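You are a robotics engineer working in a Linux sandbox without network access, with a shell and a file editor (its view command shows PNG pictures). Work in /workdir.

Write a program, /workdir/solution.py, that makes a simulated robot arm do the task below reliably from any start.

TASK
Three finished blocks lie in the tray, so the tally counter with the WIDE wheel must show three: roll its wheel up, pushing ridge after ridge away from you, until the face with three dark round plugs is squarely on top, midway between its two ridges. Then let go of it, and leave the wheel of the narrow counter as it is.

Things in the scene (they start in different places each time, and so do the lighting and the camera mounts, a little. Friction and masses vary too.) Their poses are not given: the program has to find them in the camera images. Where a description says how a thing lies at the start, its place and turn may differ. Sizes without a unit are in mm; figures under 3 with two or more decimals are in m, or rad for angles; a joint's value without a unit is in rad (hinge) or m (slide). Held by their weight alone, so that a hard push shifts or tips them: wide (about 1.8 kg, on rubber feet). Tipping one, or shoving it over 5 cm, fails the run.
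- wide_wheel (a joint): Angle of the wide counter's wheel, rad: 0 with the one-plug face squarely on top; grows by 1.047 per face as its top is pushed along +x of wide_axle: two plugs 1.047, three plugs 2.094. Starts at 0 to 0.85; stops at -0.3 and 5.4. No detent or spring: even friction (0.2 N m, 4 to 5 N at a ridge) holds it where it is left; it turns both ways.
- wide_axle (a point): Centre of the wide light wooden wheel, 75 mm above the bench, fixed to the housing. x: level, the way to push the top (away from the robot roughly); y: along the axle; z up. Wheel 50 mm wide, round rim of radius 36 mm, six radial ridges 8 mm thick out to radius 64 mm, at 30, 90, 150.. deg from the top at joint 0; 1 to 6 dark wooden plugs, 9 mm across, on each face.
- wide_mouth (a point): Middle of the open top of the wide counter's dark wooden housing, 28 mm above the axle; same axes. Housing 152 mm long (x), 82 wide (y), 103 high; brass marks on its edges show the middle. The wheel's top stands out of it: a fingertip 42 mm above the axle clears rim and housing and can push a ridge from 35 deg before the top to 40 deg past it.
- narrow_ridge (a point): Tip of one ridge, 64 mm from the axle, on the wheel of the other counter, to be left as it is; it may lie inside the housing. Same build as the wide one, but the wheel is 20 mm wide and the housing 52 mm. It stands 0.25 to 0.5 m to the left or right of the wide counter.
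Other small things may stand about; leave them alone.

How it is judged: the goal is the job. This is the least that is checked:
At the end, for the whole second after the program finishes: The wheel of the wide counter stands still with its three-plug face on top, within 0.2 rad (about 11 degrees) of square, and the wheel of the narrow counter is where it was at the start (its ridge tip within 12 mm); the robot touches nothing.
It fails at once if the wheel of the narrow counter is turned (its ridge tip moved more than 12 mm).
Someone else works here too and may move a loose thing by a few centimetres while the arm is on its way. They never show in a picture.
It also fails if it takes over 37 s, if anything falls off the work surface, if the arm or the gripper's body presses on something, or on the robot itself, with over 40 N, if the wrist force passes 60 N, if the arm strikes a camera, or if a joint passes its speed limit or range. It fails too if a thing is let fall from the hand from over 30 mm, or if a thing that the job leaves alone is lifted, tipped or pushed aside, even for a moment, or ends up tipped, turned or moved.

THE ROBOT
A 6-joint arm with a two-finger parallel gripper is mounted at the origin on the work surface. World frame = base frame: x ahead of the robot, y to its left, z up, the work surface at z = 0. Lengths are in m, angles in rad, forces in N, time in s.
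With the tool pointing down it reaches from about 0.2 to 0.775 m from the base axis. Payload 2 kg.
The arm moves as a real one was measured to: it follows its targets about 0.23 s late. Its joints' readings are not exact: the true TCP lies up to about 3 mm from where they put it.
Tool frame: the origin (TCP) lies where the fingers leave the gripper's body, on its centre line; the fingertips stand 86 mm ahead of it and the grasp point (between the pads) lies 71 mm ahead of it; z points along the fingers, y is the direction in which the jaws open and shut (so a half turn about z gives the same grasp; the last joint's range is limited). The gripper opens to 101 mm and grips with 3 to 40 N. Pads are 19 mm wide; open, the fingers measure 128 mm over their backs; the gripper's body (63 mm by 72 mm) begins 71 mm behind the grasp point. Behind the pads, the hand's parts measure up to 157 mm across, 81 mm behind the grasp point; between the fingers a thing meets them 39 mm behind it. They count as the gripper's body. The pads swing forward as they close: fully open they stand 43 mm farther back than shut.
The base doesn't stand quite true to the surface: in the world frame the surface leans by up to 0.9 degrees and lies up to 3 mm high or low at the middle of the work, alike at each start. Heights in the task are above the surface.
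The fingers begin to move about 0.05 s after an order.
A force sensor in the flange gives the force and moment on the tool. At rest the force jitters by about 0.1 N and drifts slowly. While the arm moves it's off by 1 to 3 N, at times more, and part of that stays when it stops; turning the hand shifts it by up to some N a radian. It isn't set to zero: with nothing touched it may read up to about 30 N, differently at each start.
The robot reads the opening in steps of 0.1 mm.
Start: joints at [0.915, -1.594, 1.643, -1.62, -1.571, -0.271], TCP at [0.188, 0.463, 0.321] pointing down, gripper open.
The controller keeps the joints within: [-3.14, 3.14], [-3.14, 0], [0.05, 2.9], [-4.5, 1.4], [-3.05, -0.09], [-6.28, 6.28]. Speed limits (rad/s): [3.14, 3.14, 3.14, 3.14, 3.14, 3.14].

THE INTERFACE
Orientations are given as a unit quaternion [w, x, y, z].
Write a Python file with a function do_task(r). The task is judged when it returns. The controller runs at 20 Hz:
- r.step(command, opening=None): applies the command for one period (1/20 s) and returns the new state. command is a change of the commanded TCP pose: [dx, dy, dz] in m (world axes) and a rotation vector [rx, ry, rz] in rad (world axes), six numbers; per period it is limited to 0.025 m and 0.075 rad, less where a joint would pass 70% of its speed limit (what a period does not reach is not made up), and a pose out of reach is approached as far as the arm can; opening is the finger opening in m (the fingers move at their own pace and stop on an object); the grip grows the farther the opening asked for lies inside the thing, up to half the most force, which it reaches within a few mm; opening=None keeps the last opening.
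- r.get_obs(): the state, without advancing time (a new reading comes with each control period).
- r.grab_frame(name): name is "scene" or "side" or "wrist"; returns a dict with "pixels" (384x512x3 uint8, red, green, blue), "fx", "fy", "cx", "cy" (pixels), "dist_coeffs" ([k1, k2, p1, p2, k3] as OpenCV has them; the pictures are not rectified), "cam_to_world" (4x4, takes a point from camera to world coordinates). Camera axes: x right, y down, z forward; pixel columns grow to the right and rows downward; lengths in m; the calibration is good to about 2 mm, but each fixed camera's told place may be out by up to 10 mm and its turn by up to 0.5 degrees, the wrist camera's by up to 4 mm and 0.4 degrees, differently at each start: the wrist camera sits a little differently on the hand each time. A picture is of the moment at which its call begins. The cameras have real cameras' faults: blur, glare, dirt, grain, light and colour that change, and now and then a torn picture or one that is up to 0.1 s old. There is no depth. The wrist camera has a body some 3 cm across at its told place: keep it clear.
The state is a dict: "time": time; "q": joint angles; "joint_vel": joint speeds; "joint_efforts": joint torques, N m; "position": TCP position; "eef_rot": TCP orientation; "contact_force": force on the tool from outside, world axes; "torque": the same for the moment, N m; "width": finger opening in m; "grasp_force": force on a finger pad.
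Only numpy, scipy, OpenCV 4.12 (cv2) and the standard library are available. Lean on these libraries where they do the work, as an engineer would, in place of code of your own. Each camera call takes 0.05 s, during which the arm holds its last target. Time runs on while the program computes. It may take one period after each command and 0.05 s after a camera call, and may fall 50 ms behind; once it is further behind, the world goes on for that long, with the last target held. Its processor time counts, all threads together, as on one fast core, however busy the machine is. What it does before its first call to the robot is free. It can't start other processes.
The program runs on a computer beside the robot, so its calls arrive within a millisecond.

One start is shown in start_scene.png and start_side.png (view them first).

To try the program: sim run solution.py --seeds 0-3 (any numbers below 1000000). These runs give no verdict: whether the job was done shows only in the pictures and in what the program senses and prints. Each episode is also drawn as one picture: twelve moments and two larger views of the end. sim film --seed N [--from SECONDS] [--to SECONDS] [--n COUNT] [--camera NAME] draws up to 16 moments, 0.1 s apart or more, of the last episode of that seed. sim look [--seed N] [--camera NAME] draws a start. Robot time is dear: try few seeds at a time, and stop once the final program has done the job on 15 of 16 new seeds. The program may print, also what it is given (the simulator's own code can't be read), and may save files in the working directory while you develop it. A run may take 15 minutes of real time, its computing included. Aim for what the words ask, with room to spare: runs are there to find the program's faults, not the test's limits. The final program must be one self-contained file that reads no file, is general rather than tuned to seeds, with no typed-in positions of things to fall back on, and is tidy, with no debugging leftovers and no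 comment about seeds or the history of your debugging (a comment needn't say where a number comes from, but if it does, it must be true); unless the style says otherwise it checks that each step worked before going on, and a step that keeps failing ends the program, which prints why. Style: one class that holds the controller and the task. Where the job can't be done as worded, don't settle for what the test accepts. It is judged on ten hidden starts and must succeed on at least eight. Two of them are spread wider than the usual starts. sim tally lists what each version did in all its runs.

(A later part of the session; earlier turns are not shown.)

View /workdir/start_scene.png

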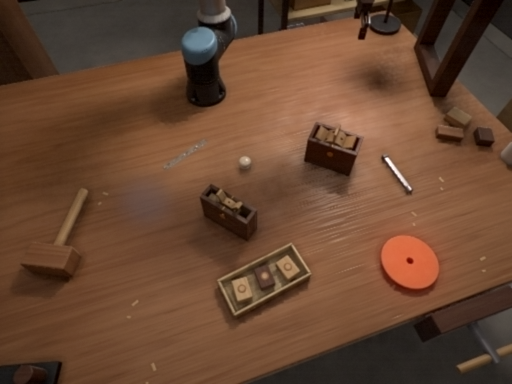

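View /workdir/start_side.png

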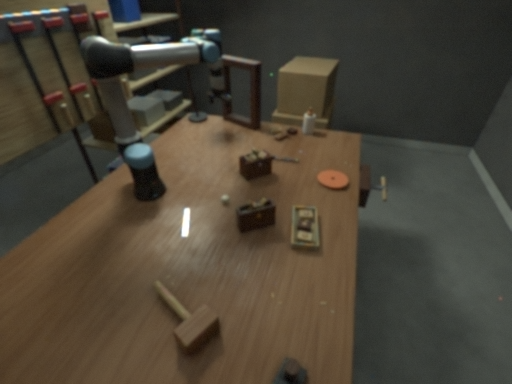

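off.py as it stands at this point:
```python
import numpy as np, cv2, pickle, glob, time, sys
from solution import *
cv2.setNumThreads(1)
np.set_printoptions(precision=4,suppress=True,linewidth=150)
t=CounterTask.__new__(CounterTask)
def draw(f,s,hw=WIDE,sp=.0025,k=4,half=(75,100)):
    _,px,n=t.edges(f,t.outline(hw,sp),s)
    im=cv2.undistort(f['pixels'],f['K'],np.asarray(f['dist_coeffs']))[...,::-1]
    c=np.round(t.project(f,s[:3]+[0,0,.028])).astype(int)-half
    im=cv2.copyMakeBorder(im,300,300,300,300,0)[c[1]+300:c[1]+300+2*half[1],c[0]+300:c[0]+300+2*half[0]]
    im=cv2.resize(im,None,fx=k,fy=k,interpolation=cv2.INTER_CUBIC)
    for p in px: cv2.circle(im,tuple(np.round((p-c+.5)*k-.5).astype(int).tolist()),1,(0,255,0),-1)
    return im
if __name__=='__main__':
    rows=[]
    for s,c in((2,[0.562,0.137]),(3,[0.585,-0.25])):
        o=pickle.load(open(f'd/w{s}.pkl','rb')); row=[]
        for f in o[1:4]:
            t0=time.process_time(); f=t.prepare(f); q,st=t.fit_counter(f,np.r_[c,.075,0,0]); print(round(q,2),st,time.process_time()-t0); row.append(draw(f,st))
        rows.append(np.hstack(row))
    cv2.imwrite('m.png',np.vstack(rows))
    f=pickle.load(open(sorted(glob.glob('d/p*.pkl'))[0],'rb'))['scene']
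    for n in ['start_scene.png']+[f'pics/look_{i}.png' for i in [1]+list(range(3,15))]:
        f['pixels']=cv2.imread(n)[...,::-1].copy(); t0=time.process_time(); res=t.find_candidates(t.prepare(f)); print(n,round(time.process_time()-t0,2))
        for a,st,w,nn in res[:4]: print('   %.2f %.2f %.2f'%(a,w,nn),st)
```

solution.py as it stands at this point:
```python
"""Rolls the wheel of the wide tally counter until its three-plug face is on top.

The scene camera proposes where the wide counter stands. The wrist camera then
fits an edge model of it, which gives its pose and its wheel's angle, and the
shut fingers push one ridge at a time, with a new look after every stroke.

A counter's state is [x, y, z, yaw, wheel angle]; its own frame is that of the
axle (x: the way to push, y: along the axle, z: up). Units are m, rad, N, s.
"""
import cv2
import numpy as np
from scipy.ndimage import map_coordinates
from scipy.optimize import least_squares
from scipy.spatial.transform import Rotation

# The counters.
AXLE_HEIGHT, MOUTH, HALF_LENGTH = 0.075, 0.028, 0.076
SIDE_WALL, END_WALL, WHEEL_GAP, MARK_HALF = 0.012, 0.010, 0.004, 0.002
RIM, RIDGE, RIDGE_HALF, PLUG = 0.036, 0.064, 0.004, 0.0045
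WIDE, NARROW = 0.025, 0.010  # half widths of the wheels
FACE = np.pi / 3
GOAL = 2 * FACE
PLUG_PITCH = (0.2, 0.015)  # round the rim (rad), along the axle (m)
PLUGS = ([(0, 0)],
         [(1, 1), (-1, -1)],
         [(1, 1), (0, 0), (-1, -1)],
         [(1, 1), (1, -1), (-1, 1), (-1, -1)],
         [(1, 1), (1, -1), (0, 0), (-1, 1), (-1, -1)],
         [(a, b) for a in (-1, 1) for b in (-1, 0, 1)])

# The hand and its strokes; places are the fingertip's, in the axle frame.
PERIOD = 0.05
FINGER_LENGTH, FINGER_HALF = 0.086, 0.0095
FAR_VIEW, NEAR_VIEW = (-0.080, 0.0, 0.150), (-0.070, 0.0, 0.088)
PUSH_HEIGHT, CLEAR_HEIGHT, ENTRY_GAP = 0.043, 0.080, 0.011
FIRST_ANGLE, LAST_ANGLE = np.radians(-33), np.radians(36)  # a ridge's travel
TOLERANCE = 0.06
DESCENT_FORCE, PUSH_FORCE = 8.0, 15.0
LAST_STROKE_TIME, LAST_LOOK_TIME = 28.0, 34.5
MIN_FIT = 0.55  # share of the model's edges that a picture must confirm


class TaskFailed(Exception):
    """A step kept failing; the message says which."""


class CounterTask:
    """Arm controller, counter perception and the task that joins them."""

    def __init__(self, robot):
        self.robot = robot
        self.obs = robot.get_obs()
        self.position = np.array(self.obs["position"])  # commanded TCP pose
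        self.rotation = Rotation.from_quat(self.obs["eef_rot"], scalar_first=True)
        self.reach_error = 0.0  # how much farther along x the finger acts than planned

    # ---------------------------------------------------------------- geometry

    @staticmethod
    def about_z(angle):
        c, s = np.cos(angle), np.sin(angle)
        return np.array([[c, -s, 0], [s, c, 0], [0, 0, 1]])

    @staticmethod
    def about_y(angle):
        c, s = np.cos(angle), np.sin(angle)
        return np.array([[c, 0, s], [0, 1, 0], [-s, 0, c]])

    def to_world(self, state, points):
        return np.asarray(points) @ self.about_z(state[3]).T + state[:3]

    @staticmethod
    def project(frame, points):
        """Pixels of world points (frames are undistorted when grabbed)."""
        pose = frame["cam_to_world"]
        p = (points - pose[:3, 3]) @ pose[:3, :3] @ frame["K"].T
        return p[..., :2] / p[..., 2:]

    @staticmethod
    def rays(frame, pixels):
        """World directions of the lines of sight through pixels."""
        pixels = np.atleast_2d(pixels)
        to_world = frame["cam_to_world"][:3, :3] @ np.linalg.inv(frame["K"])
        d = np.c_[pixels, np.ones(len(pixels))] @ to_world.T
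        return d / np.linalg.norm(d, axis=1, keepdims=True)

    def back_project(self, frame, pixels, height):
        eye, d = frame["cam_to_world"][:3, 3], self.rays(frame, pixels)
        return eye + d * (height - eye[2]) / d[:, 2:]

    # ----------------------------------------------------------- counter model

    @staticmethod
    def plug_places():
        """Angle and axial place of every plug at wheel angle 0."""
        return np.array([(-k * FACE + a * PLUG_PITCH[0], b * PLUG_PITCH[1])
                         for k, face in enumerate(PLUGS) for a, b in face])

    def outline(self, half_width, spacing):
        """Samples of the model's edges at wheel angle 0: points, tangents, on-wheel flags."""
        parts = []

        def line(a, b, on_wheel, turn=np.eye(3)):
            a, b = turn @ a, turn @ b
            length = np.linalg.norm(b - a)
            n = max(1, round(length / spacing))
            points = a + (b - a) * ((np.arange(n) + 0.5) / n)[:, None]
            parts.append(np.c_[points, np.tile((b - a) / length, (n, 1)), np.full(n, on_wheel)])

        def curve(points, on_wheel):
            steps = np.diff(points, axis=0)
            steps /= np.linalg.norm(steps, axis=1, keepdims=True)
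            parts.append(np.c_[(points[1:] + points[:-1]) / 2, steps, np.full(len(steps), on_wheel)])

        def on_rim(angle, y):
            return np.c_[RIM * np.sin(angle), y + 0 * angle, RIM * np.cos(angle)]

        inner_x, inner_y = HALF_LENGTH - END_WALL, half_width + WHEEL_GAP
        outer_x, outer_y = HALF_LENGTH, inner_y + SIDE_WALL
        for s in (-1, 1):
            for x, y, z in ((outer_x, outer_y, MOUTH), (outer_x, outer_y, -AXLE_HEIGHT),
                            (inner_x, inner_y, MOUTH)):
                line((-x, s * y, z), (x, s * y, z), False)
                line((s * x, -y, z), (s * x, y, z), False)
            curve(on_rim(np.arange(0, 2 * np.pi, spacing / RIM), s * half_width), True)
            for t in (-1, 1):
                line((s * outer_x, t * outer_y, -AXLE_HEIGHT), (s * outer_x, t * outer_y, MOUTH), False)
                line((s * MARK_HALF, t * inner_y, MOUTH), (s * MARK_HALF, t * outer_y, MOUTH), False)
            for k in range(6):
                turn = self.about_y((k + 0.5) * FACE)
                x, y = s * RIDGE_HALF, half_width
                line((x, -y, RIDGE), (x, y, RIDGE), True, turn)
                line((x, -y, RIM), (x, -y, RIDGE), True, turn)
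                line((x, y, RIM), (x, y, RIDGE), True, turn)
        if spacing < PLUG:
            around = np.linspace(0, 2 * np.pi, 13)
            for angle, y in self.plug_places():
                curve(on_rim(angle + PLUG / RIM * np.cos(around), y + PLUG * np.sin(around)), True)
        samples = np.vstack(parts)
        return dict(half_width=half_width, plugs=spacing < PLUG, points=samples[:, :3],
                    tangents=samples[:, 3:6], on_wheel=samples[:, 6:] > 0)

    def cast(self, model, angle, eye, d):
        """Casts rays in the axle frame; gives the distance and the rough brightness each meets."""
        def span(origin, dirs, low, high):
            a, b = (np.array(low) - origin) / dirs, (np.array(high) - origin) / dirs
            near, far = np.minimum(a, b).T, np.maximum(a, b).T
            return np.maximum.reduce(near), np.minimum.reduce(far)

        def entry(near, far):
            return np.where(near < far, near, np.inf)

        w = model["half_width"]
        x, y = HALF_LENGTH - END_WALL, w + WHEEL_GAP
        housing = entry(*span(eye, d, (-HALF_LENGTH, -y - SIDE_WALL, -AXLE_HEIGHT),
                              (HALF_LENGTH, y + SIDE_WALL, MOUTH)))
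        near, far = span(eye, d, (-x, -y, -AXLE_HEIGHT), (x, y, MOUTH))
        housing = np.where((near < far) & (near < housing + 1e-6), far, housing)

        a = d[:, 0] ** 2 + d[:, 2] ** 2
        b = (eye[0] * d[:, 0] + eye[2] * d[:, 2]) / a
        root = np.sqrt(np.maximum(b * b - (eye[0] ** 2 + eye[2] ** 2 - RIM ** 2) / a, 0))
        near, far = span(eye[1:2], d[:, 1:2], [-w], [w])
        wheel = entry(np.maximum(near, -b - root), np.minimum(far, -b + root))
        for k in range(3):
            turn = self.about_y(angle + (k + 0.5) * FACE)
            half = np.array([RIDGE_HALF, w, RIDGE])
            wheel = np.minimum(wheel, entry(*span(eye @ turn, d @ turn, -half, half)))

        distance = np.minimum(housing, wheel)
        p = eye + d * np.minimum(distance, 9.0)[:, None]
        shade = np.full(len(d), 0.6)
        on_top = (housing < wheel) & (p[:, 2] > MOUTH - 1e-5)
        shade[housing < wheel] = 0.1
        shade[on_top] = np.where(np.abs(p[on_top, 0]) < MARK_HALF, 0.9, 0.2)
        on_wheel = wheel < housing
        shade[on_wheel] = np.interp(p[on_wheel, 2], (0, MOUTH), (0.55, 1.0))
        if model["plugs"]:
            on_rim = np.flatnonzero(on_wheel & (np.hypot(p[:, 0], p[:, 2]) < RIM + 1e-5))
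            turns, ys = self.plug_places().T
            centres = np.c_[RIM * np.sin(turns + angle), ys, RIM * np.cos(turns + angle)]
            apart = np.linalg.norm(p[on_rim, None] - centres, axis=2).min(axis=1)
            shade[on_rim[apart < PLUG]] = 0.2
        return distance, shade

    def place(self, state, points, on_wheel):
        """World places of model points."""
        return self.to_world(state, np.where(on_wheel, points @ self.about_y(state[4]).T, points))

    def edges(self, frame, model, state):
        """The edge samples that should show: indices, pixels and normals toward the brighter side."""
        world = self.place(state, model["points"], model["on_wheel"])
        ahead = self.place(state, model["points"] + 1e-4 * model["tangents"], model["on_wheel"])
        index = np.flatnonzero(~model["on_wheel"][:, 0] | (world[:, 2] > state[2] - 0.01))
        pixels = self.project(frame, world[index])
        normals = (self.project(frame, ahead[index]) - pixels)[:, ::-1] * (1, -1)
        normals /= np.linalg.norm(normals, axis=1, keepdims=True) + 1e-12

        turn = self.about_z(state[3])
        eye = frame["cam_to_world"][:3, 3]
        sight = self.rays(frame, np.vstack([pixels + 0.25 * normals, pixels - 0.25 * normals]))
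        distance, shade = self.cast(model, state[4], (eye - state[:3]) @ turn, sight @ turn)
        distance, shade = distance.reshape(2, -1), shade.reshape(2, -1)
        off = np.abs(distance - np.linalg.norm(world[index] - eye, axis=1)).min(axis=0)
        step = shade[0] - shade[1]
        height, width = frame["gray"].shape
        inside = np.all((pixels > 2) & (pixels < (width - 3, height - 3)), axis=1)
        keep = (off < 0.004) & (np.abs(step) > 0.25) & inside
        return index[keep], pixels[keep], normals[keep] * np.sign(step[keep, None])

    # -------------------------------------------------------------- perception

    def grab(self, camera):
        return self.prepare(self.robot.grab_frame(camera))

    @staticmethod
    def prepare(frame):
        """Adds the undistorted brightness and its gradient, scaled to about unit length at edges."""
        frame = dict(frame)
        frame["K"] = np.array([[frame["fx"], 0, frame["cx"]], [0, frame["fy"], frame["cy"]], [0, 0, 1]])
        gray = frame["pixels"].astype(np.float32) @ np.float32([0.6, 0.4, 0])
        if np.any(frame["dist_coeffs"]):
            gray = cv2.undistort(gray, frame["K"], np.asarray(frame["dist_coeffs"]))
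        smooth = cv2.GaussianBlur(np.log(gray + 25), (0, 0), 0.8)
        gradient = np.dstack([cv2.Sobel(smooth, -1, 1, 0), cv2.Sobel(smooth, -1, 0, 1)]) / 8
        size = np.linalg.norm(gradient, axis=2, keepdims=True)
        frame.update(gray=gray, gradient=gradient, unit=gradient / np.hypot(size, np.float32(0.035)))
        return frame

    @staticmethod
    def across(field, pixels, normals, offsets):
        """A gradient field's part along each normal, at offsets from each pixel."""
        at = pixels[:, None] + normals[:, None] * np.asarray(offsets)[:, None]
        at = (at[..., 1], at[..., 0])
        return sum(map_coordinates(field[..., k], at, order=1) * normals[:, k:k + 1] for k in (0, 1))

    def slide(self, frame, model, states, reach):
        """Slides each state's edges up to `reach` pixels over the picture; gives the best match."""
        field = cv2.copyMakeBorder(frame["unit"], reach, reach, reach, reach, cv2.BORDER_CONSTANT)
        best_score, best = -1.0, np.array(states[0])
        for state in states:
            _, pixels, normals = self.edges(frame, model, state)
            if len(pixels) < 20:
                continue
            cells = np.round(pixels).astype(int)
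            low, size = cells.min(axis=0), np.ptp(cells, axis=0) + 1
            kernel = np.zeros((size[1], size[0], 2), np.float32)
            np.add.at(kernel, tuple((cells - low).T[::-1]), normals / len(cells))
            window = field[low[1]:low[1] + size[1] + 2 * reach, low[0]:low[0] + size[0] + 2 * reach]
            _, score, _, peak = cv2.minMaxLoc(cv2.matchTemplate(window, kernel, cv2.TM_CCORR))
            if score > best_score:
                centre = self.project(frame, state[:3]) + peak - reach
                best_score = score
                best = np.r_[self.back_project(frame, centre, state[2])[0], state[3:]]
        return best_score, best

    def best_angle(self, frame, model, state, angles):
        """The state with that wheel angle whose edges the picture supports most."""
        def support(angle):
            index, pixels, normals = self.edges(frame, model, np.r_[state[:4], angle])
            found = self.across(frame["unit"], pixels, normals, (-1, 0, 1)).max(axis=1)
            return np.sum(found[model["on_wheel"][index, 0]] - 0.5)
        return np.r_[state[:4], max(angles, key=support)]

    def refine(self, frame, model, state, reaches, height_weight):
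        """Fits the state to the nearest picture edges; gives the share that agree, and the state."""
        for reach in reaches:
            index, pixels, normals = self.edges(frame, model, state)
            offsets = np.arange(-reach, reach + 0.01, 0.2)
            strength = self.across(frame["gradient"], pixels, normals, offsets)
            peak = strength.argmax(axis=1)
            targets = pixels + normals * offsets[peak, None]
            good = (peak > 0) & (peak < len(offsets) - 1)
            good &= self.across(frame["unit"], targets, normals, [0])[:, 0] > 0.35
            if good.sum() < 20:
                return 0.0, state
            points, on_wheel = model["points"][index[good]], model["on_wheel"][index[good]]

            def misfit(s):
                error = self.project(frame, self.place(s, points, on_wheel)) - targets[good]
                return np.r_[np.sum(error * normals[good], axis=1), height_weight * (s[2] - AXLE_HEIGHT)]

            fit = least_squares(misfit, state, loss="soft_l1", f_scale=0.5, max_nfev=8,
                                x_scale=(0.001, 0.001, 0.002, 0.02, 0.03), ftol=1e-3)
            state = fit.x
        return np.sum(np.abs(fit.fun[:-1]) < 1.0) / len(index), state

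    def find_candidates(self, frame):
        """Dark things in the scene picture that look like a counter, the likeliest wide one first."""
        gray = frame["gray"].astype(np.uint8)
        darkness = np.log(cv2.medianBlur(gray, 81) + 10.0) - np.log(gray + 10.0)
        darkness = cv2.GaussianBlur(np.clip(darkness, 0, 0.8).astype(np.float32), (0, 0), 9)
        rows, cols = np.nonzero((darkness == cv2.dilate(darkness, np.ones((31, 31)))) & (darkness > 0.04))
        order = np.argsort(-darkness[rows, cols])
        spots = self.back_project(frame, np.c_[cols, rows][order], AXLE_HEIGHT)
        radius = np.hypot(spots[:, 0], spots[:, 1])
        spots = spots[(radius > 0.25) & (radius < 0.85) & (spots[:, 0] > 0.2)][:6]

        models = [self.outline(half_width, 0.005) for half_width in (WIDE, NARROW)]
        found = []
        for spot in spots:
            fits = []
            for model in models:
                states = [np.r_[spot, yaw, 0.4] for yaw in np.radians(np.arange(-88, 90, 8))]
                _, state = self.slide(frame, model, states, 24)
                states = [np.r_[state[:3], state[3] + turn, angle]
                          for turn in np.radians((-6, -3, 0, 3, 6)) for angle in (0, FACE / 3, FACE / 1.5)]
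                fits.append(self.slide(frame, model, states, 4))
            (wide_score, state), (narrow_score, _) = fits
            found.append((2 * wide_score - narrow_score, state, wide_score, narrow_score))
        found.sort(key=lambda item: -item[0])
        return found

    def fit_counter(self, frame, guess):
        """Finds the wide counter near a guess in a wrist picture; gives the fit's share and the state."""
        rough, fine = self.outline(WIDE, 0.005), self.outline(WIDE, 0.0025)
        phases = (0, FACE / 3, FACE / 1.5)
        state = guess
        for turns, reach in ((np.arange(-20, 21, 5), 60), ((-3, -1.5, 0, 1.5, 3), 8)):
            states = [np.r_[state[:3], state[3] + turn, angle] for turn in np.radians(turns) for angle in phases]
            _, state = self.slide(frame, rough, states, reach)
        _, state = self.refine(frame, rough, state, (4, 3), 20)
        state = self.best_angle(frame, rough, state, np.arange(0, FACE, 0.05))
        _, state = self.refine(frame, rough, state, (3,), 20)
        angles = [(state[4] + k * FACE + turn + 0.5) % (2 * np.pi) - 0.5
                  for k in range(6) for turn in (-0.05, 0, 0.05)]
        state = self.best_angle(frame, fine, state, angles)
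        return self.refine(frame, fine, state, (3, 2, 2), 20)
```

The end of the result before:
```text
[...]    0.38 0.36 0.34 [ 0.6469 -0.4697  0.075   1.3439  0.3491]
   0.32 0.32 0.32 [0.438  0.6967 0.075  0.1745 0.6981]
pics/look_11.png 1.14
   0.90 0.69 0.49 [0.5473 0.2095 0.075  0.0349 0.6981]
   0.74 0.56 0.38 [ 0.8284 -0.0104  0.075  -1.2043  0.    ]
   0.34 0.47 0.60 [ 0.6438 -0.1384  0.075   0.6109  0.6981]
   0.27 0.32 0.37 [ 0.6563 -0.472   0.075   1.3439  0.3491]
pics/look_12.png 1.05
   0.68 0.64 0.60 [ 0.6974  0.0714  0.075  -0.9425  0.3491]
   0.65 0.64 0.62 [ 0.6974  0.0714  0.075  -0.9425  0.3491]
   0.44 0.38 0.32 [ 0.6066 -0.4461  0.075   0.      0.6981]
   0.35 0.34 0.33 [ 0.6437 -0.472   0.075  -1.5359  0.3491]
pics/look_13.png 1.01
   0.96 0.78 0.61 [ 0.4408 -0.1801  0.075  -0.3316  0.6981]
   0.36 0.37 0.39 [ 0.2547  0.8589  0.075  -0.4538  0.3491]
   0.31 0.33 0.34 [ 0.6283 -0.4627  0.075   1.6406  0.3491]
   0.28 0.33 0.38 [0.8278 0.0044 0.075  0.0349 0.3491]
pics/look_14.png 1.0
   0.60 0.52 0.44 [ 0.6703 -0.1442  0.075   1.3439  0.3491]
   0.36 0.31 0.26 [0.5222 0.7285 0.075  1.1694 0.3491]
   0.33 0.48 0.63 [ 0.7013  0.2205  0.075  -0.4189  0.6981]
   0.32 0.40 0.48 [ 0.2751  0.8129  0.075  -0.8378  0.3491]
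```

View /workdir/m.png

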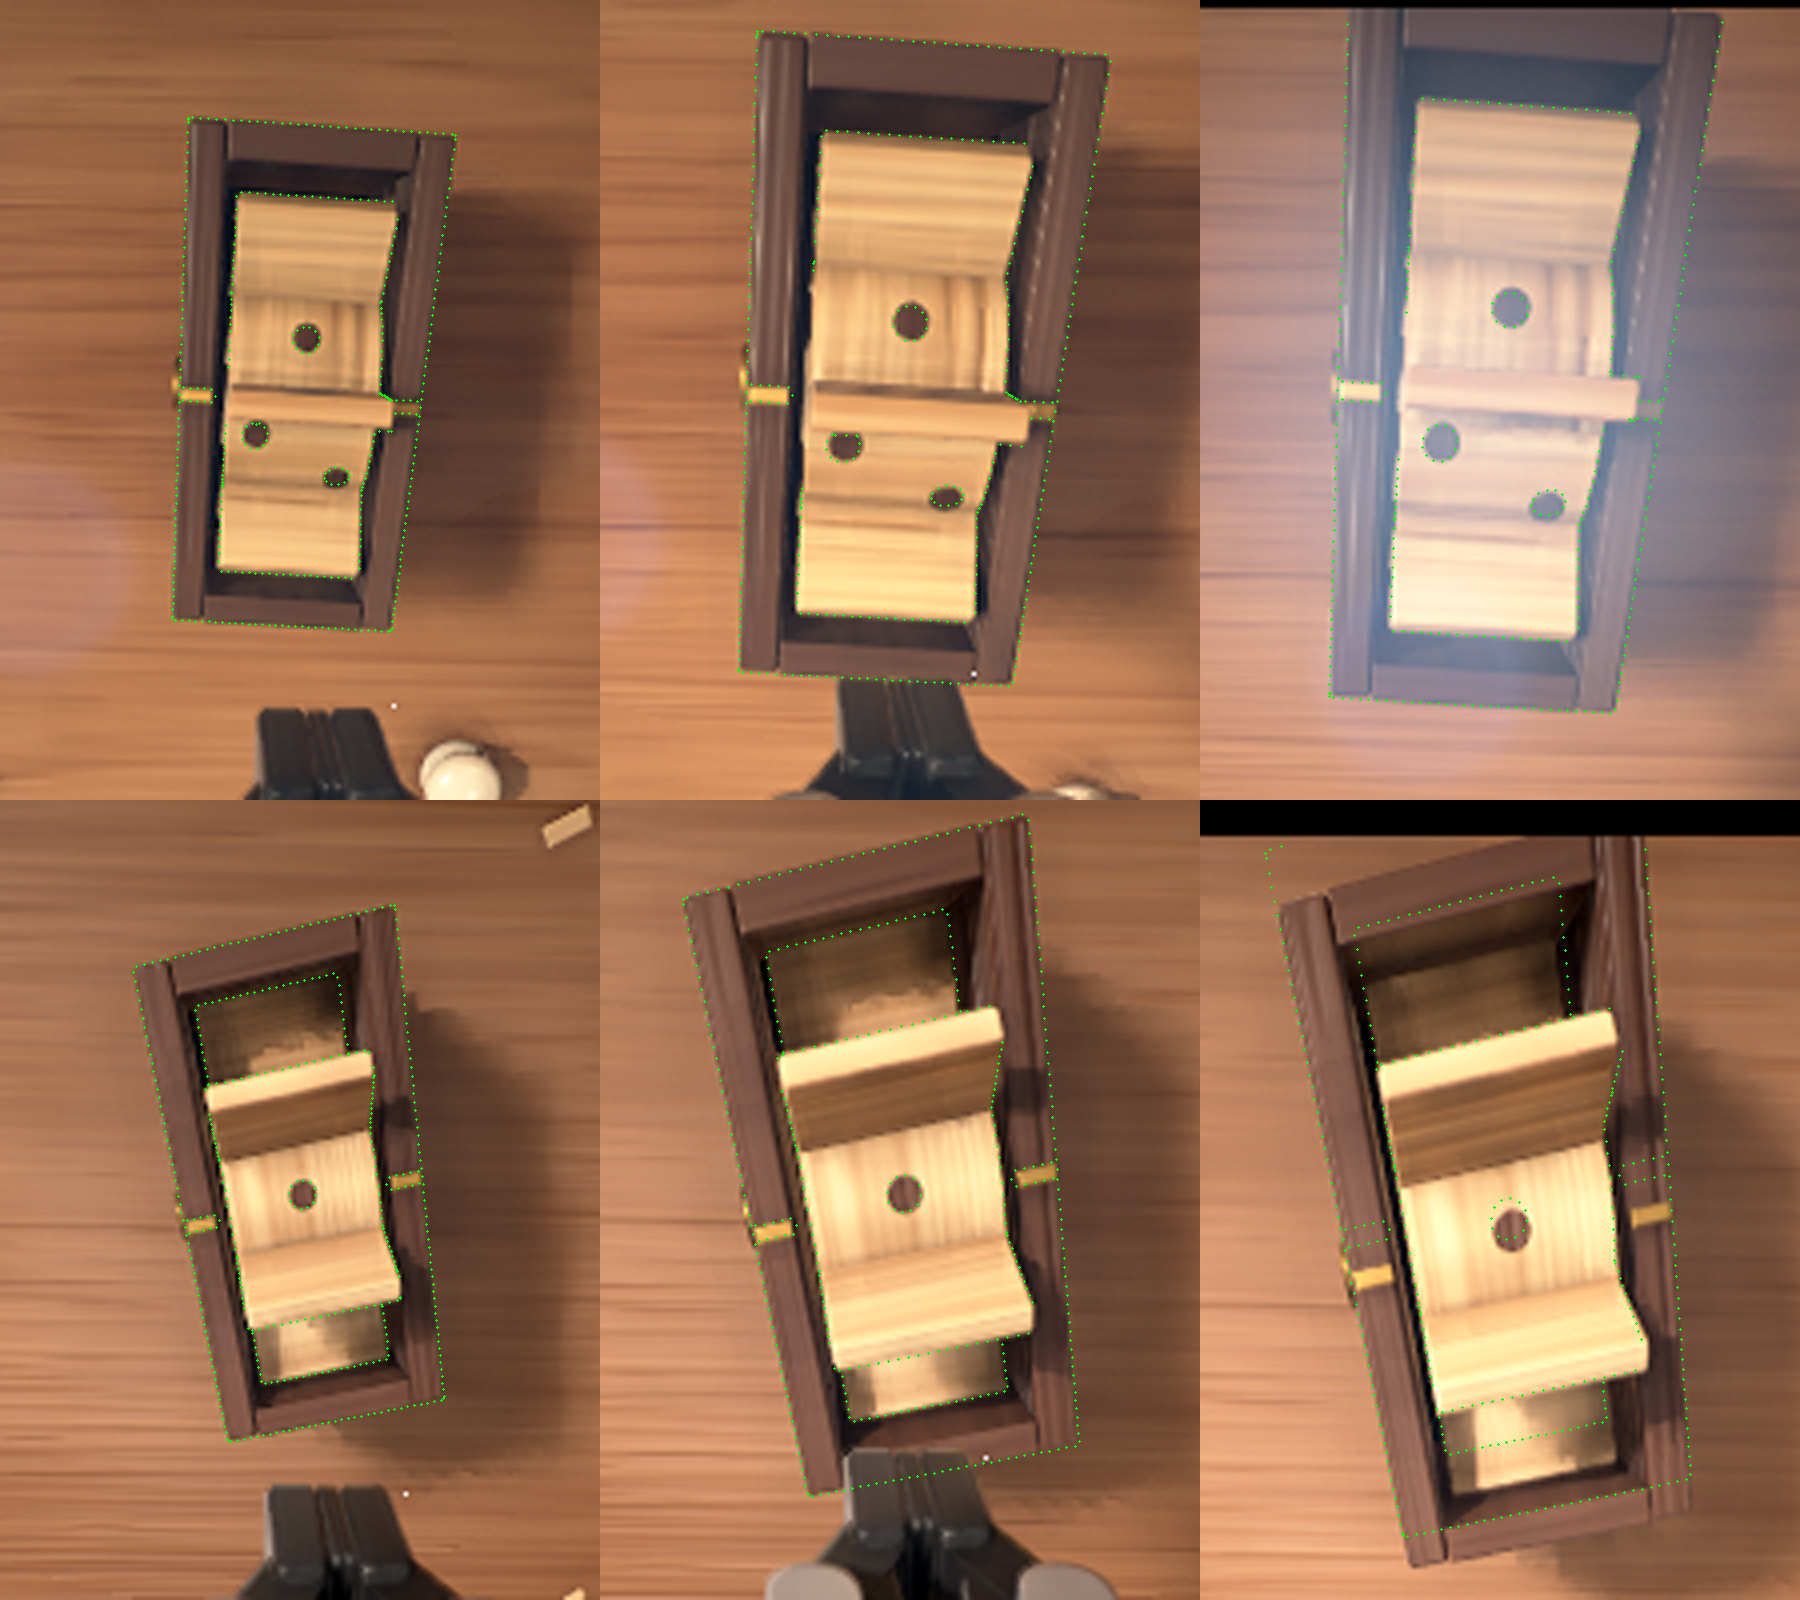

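```bash
cd /workdir; cat > off2.py <<'E'
from off import *
f=pickle.load(open(sorted(glob.glob('d/p*.pkl'))[0],'rb'))['scene']
ims=[]
for i,st in((5,[0.6025,0.0805,0.075,-0.2443,0.3491]),(6,[0.4736,-0.1994,0.075,-0.1,.3]),(14,[0.6703,-0.1442,0.075,-.2,.3]),(8,[0.4819,-0.2062,0.075,0.0524,0.3491])):
    f['pixels']=cv2.imread(f'pics/look_{i}.png')[...,::-1].copy(); g=t.prepare(f)
    m=t.outline(WIDE,.005)
    q,s=t.slide(g,m,[np.r_[st[:3],y,a] for y in np.arange(-.5,.3,.05) for a in np.arange(0,1,.2)],20); print(q,s)
    ims.append(draw(g,s,sp=.005,k=6,half=(40,50)))
cv2.imwrite('m.png',np.hstack(ims))
E
python3 off2.py
```

View /workdir/m.png

```text
0.5681995153427124 [ 0.6032  0.0831  0.075  -0.3     0.4   ]
0.7191882133483887 [ 0.429  -0.1581  0.075  -0.1     0.6   ]
0.6933716535568237 [ 0.6399 -0.1118  0.075  -0.15    0.4   ]
0.5636014938354492 [ 0.4794 -0.2031  0.075   0.05    0.4   ]
```

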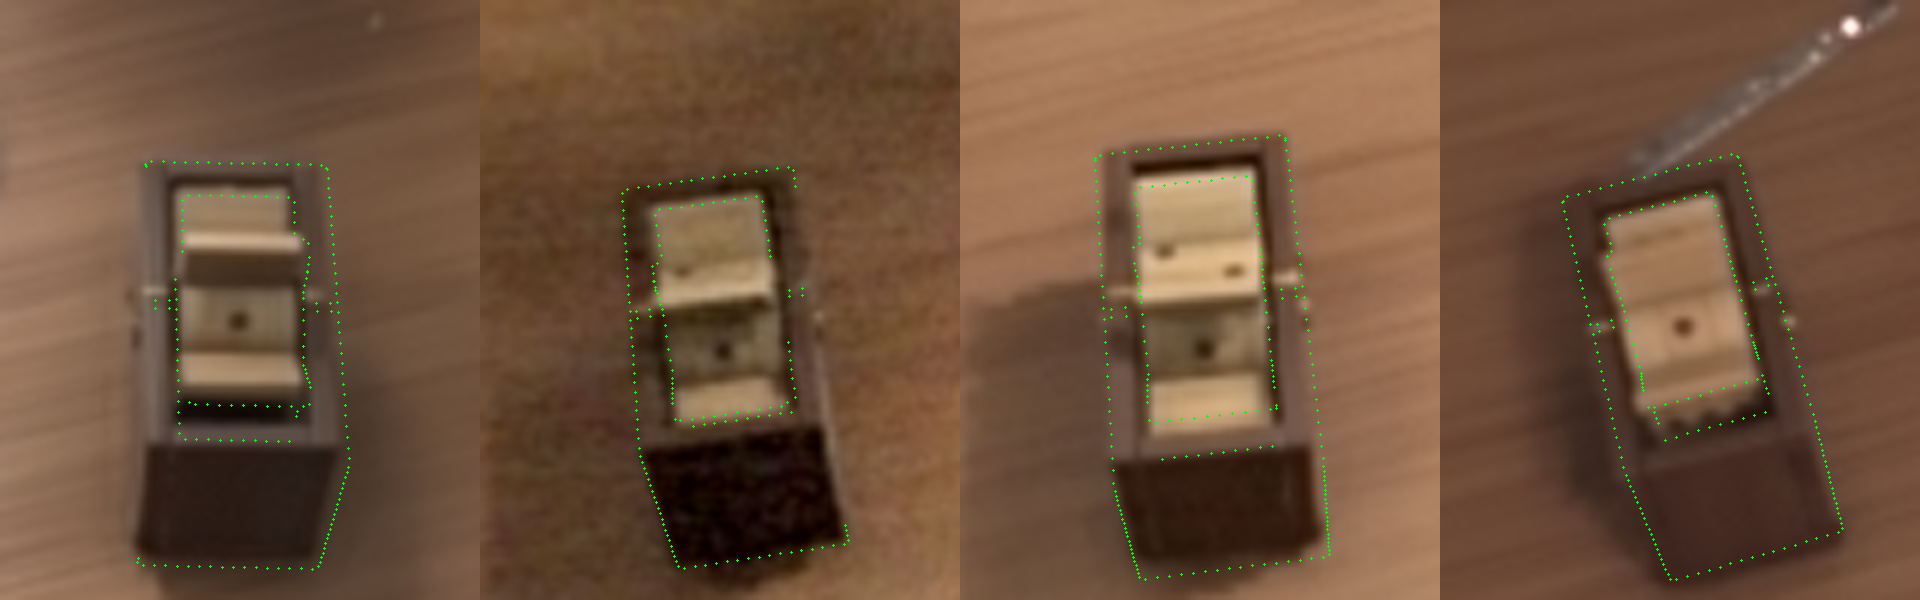

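```bash
cd /workdir; cat > ed.py <<'E'
s=open('solution.py').read()
def rep(a,b):
    global s
    assert s.count(a)==1,a
    s=s.replace(a,b)
rep("0.012, 0.010, 0.004, 0.002","0.011, 0.009, 0.005, 0.002")
rep("shade[housing < wheel] = 0.1","shade[housing < wheel] = 0.0")
rep("MARK_HALF, 0.9, 0.2)","MARK_HALF, 0.9, 0.3)")
rep('''        normals /= np.linalg.norm(normals, axis=1, keepdims=True) + 1e-12
''','''        lengths = np.linalg.norm(normals, axis=1) + 1e-12
        normals /= lengths[:, None]
''')
rep('''indices, pixels and normals toward the brighter side."""''','''indices, pixels, normals toward the brighter
        side, and each one's share of the edges' length in the picture."""''')
rep('''        return index[keep], pixels[keep], normals[keep] * np.sign(step[keep, None])''',
'''        normals *= np.sign(step[:, None])
        return index[keep], pixels[keep], normals[keep], lengths[keep] / np.sum(lengths[keep])''')
s=s[:s.index("    def slide(")]+'''    def slide(self, frame, model, states, reach, blur):
        """Slides each state's edges up to `reach` pixels over the picture; gives the best match."""
        field = cv2.GaussianBlur(frame["unit"], (0, 0), blur)
        field = cv2.copyMakeBorder(field, reach, reach, reach, reach, cv2.BORDER_CONSTANT)
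        best_score, best = 0.0, states[0]
        for state in states:
            _, pixels, normals, weights = self.edges(frame, model, state)
            if len(pixels) < 20:
                continue
            cells = np.round(pixels).astype(int)
            (left, top), (width, height) = cells.min(axis=0), np.ptp(cells, axis=0) + 1
            kernel = np.zeros((height, width, 2), np.float32)
            np.add.at(kernel, (cells[:, 1] - top, cells[:, 0] - left), normals * weights[:, None])
            window = field[top:top + height + 2 * reach, left:left + width + 2 * reach]
            _, score, _, peak = cv2.minMaxLoc(cv2.matchTemplate(window, kernel, cv2.TM_CCORR))
            if score > best_score:
                centre = self.project(frame, state[:3]) + peak - reach
                best_score = score
                best = np.r_[self.back_project(frame, centre, state[2])[0], state[3:]]
        return best_score, best

    @staticmethod
    def variants(state, turns_deg, angles):
        return [np.r_[state[:3], state[3] + turn, angle] for turn in np.radians(turns_deg) for angle in angles]

    def best_angle(self, frame, model, state, angles):
        """The state with that wheel angle whose edges the picture supports most."""
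        def support(candidate):
            index, pixels, normals, _ = self.edges(frame, model, candidate)
            found = self.across(frame["unit"], pixels, normals, (-1, 0, 1)).max(axis=1)
            return np.sum(found[model["on_wheel"][index, 0]] - 0.5)
        return max(self.variants(state, [0], angles), key=support)

    def refine(self, frame, model, state, reaches):
        """Fits the state to the nearest picture edges; gives the fit's quality and the state.

        The quality is the share of the edges found within a pixel of the model, for
        those along the counter or those across it, whichever is less.
        """
        for reach in reaches:
            index, pixels, normals, weights = self.edges(frame, model, state)
            offsets = np.arange(-reach, reach + 0.01, 0.2)
            peak = self.across(frame["gradient"], pixels, normals, offsets).argmax(axis=1)
            targets = pixels + normals * offsets[peak, None]
            good = (peak > 0) & (peak < len(offsets) - 1)
            good &= self.across(frame["unit"], targets, normals, [0])[:, 0] > 0.25
            if good.sum() < 20:
                return 0.0, state
            points, on_wheel = model["points"][index[good]], model["on_wheel"][index[good]]

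            def misfit(s):
                error = self.project(frame, self.place(s, points, on_wheel)) - targets[good]
                return np.r_[np.sum(error * normals[good], axis=1), (s[2] - AXLE_HEIGHT) / 0.01]

            fit = least_squares(misfit, state, loss="soft_l1", f_scale=0.5, max_nfev=8,
                                x_scale=(0.001, 0.001, 0.002, 0.02, 0.03), ftol=1e-3)
            state = fit.x
        good[good] = np.abs(fit.fun[:-1]) < 1.0
        crosswise = np.abs(model["tangents"][index, 1]) > 0.7
        return min(weights[group & good].sum() / (weights[group].sum() + 1e-9)
                   for group in (crosswise, ~crosswise)), state

    def find_candidates(self, frame):
        """States of the dark things within reach in the scene picture, the likeliest wide counter first."""
        gray = frame["gray"].astype(np.uint8)
        darkness = np.log(cv2.medianBlur(gray, 81) + 10.0) - np.log(gray + 10.0)
        darkness = cv2.GaussianBlur(np.clip(darkness, 0, 0.8).astype(np.float32), (0, 0), 9)
        rows, cols = np.nonzero((darkness == cv2.dilate(darkness, np.ones((31, 31)))) & (darkness > 0.04))
        order = np.argsort(-darkness[rows, cols])
        spots = self.back_project(frame, np.c_[cols, rows][order], AXLE_HEIGHT)
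        radius = np.hypot(spots[:, 0], spots[:, 1])
        spots = spots[(radius > 0.25) & (radius < 0.85) & (spots[:, 0] > 0.2)][:6]

        models = [self.outline(half_width, 0.005) for half_width in (WIDE, NARROW)]
        found = []
        for spot in spots:
            away = np.r_[spot, np.arctan2(spot[1], spot[0]) / 2, 0]
            fits = []
            for model in models:
                _, state = self.slide(frame, model, self.variants(away, range(-72, 73, 6), [0.5]), 28, 1.0)
                fits.append(self.slide(frame, model, self.variants(state, (-4, 0, 4), PHASES[::2]), 6, 0.5))
            (wide_score, state), (narrow_score, _) = fits
            if np.hypot(*state[:2]) < MAX_RADIUS:
                found.append((2 * wide_score - narrow_score, state))
        return [(s,state) for s, state in sorted(found, key=lambda item: -item[0])]

    def fit_counter(self, frame, guess):
        """Finds the wide counter near a guess in a wrist picture; gives the fit's quality and the state."""
        rough, fine = self.outline(WIDE, 0.005), self.outline(WIDE, 0.0025)
        _, state = self.slide(frame, rough, self.variants(guess, range(-20, 21, 5), PHASES[1::4]), 70, 2.0)
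        _, state = self.slide(frame, rough, self.variants(state, (-2.5, 0, 2.5), PHASES), 20, 1.0)
        _, state = self.refine(frame, rough, state, (4, 3))
        angles = [(state[4] + k * FACE + turn + 0.5) % (2 * np.pi) - 0.5
                  for k in range(6) for turn in (-0.06, 0, 0.06)]
        return self.refine(frame, fine, self.best_angle(frame, fine, state, angles), (3, 2, 2))

    # ------------------------------------------------------------------ motion

    def step(self, shift=(0, 0, 0), turn=(0, 0, 0)):
        """One control period, with the fingers shut."""
        self.obs = self.robot.step(np.r_[shift, turn], 0.0)
        self.position = self.position + shift
        self.rotation = Rotation.from_rotvec(turn) * self.rotation

    def settle(self):
        """Waits until the arm stands still; gives the force it then reads."""
        forces = []
        while len(forces) < 30:
            before = self.obs["position"]
            self.step()
            forces.append(self.obs["contact_force"])
            if len(forces) >= 4 and np.linalg.norm(self.obs["position"] - before) < 0.00025:
                break
        return np.mean(forces[-3:], axis=0)

    def resync(self):
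        """Takes the resting arm's pose as the commanded one, in case a command fell short."""
        if np.linalg.norm(self.obs["position"] - self.position) > 0.002:
            self.position = np.array(self.obs["position"])
            self.rotation = Rotation.from_quat(self.obs["eef_rot"], scalar_first=True)

    def move(self, state, tip, speed, blocked=None):
        """Moves the fingertip straight to a place in the axle frame, pointing down, camera ahead.

        Stops and gives False as soon as blocked(force) holds.
        """
        shift = self.to_world(state, tip) + (0, 0, FINGER_LENGTH) - self.position
        turn = (Rotation.from_euler("xz", (np.pi, state[3])) * self.rotation.inv()).as_rotvec()
        duration = 0.2 + max(np.linalg.norm(shift) / speed, np.linalg.norm(turn) / 0.85)
        time = np.linspace(0, 1, int(np.ceil(duration / PERIOD)) + 1)
        for part in np.diff(time * time * (3 - 2 * time)):
            self.step(shift * part, turn * part)
            if blocked and blocked(self.obs["contact_force"]):
                self.step(np.clip(self.obs["position"] - self.position, -0.014, 0.014))
                return False
        return True

    def guarded_move(self, state, tip, speed, blocked):
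        """A move that is watched until the lagging arm has arrived too."""
        if not self.move(state, tip, speed, blocked):
            return False
        for _ in range(12):
            self.step()
            if blocked(self.obs["contact_force"]):
                return False
            if np.linalg.norm(self.obs["position"] - self.position) < 0.0005:
                break
        return True

    def tip_in(self, state):
        """The commanded fingertip in the axle frame."""
        return (self.position - (0, 0, FINGER_LENGTH) - state[:3]) @ self.about_z(state[3])

    # -------------------------------------------------------------------- task

    def look(self, guess, view, tries):
        """The wide counter's state as seen from a view, shifted on each retry; None if not seen."""
        for shift in VIEW_SHIFTS[:tries]:
            if self.obs["time"] > LAST_LOOK_TIME:
                break
            self.move(guess, np.add(view, shift), 0.2)
            self.settle()
            self.resync()
            quality, state = self.fit_counter(self.grab("wrist"), guess)
            if quality > MIN_FIT and abs(state[2] - AXLE_HEIGHT) < 0.015:
                return state
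        return None

    def locate(self):
        """Visits the scene camera's candidates until the wrist camera confirms the wide counter."""
        for _ in range(2):
            for _,guess in self.find_candidates(self.grab("scene"))[:2]:
                state = self.look(guess, FAR_VIEW, 2)
                if state is not None:
                    return state
        raise TaskFailed("the wide counter was not found")

    def measure(self, guess):
        state = self.look(guess, NEAR_VIEW, len(VIEW_SHIFTS))
        if state is None:
            raise TaskFailed("the wrist camera could not read the wide counter")
        return state

    @staticmethod
    def contact_x(angle):
        """Where the fingertip's centre is when the finger just touches a ridge from behind."""
        if angle < 0:
            front = RIDGE * np.sin(angle) - RIDGE_HALF * np.cos(angle)
        else:
            front = PUSH_HEIGHT * np.tan(angle) - RIDGE_HALF / np.cos(angle)
        return front - FINGER_HALF

    def stroke(self, state):
        """Pushes one ridge toward the goal and looks again; gives the new state.

        An overshoot is taken back by the mirror image of the same stroke.
        """
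        way = np.sign(GOAL - state[4])
        start = (way * state[4] + FACE / 2 - FIRST_ANGLE) % FACE + FIRST_ANGLE
        end = min(start + abs(GOAL - state[4]), LAST_ANGLE)
        entry_x = way * (self.contact_x(start) - ENTRY_GAP) - self.reach_error
        end_x = way * self.contact_x(end) - self.reach_error

        self.move(state, (entry_x, 0, CLEAR_HEIGHT), 0.15)
        rest = self.settle()
        pushed = False
        if self.guarded_move(state, (entry_x, 0, PUSH_HEIGHT), 0.05,
                             lambda force: force[2] - rest[2] > DESCENT_FORCE):
            pushed = self.guarded_move(state, (end_x, 0, PUSH_HEIGHT), 0.06,
                                       lambda force: np.linalg.norm(force - rest) > PUSH_FORCE)
            self.move(state, self.tip_in(state) + (-way * 0.008, 0, 0.002), 0.08)
        if not pushed:
            print("The finger met too much force; looking again.")
        self.move(state, (self.tip_in(state)[0], 0, NEAR_VIEW[2]), 0.12)

        after = self.measure(state)
        miss = after[4] - (state[4] + way * (end - start))
        if pushed and way > 0 and abs(miss) < 0.2 and np.linalg.norm(after[:2] - state[:2]) < 0.004:
            self.reach_error += self.contact_x(end + miss) - self.contact_x(end)
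        return after

    def run(self):
        state = self.measure(self.locate())
        while abs(state[4] - GOAL) > TOLERANCE:
            if self.obs["time"] > LAST_STROKE_TIME:
                raise TaskFailed(f"out of time with the wheel {state[4] - GOAL:+.2f} rad from the goal")
            state = self.stroke(state)
        print(f"Three plugs on top, {state[4] - GOAL:+.3f} rad from square.")


def do_task(r):
    try:
        CounterTask(r).run()
    except TaskFailed as failure:
        print(f"Stopped: {failure}.")
'''
rep("GOAL = 2 * FACE\n","GOAL = 2 * FACE\nPHASES = np.arange(8) * FACE / 8  # wheel angles tried in a search\n")
rep("PUSH_HEIGHT, CLEAR","VIEW_SHIFTS = ((0, 0, 0), (0, 0.025, 0.02), (0, -0.025, 0.04), (0.015, 0, 0.06))\nMAX_RADIUS = 0.8  # of a counter from the base axis\nPUSH_HEIGHT, CLEAR")
rep("(-0.070, 0.0, 0.088)","(-0.070, 0.0, 0.095)")
open('solution.py','w').write(s)
E
python3 ed.py; sed -i 's/_,px,n=t.edges/_,px,n,_=t.edges/; s/for a,st,w,nn in res\[:4\]: print(.*/for a,st in res[:3]: print("   %.2f"%a,st)/' off.py; OPENBLAS_NUM_THREADS=1 python3 off.py
```

```text
0.81 [ 0.5553  0.1295  0.0759 -0.0528  0.5426] 0.253555197
0.76 [ 0.5557  0.1299  0.0762 -0.0539  0.5496] 0.26399148299999997
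0.8 [ 0.5557  0.1297  0.0758 -0.0544  0.5606] 0.2640126199999999
0.72 [ 0.5742 -0.254   0.0758  0.1964  0.0949] 0.22976594699999997
0.75 [ 0.5746 -0.2543  0.0763  0.1979  0.0958] 0.27338206500000006
0.7 [ 0.575  -0.2547  0.0763  0.1965  0.0985] 0.28268456900000016
start_scene.png 1.06
   0.77 [0.4261 0.2695 0.075  0.8606 0.5236]
   0.57 [ 0.7855 -0.0767  0.075  -1.3926  0.2618]
   0.48 [ 0.7734 -0.0315  0.075  -1.3526  0.    ]
pics/look_1.png 1.05
   0.82 [ 0.5238 -0.3206  0.075   0.3035  0.    ]
   0.77 [ 0.5246 -0.3181  0.075   0.2935  0.2618]
   0.38 [0.2421 0.7349 0.075  0.7647 0.7854]
pics/look_3.png 1.08
   0.77 [ 0.5591  0.1393  0.075  -0.0189  0.5236]
   0.22 [ 0.6791 -0.171   0.075  -0.0333  0.    ]
   0.18 [0.6619 0.3835 0.075  0.3668 0.7854]
pics/look_4.png 1.06
   0.56 [ 0.5795 -0.2525  0.075   0.1755  0.    ]
   0.28 [ 0.7542 -0.0455  0.075   0.0426  0.5236]
   0.20 [ 0.7542 -0.0455  0.075   0.0671  0.5236]
pics/look_5.png 1.03
   0.64 [ 0.5995  0.0815  0.075  -0.3075  0.7854]
   0.19 [ 0.5841 -0.5257  0.075  -0.2158  0.2618]
   0.06 [ 0.5805 -0.2907  0.075  -0.24    0.2618]
pics/look_6.png 1.06
   0.70 [ 0.4248 -0.1602  0.075  -0.0546  0.    ]
   0.29 [ 0.7503 -0.0319  0.075  -1.2477  0.5236]
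   0.07 [ 0.5157  0.2134  0.075  -0.558   0.2618]
pics/look_7.png 1.09
   0.77 [ 0.6833  0.1146  0.075  -0.275   0.    ]
   0.74 [ 0.6833  0.1146  0.075  -0.2913  0.    ]
   0.11 [ 0.6728 -0.2217  0.075  -0.3918  0.7854]
pics/look_8.png 1.12
   0.48 [ 0.4801 -0.2005  0.075   0.0349  0.5236]
   0.31 [ 0.6803 -0.4136  0.075  -1.3965  0.5236]
   0.26 [ 0.793   0.0466  0.075  -0.0765  0.5236]
pics/look_9.png 0.96
   0.89 [0.3927 0.3002 0.075  0.6278 0.2618]
   0.21 [ 0.6107 -0.5066  0.075  -0.0609  0.2618]
   0.18 [0.1664 0.5655 0.075  1.5992 0.    ]
pics/look_10.png 1.07
   0.60 [ 0.5093 -0.1916  0.075   0.2717  0.2618]
   0.26 [ 0.6392 -0.4788  0.075  -1.6337  0.    ]
   0.06 [0.5108 0.1184 0.075  0.3162 0.7854]
pics/look_11.png 0.99
   0.98 [0.5384 0.2162 0.075  0.1082 0.7854]
   0.15 [0.4895 0.0304 0.075  1.1115 0.2618]
   0.14 [ 0.6295 -0.1379  0.075   0.6124  0.2618]
pics/look_12.png 1.03
   0.76 [ 0.6922  0.0733  0.075  -0.8994  0.5236]
   0.74 [ 0.6922  0.0733  0.075  -0.9359  0.5236]
   0.27 [ 0.5327 -0.2116  0.075  -0.7971  0.7854]
pics/look_13.png 1.0
   0.90 [ 0.4374 -0.1795  0.075  -0.2822  0.7854]
   0.30 [0.4589 0.2846 0.075  0.9077 0.7854]
   0.26 [ 0.6225 -0.465   0.075  -1.6062  0.5236]
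pics/look_14.png 0.94
   0.98 [ 0.6344 -0.1104  0.075  -0.1943  0.7854]
   0.26 [ 0.6546 -0.4333  0.075  -1.5973  0.2618]
   0.20 [0.157  0.1855 0.075  1.5061 0.2618]
```

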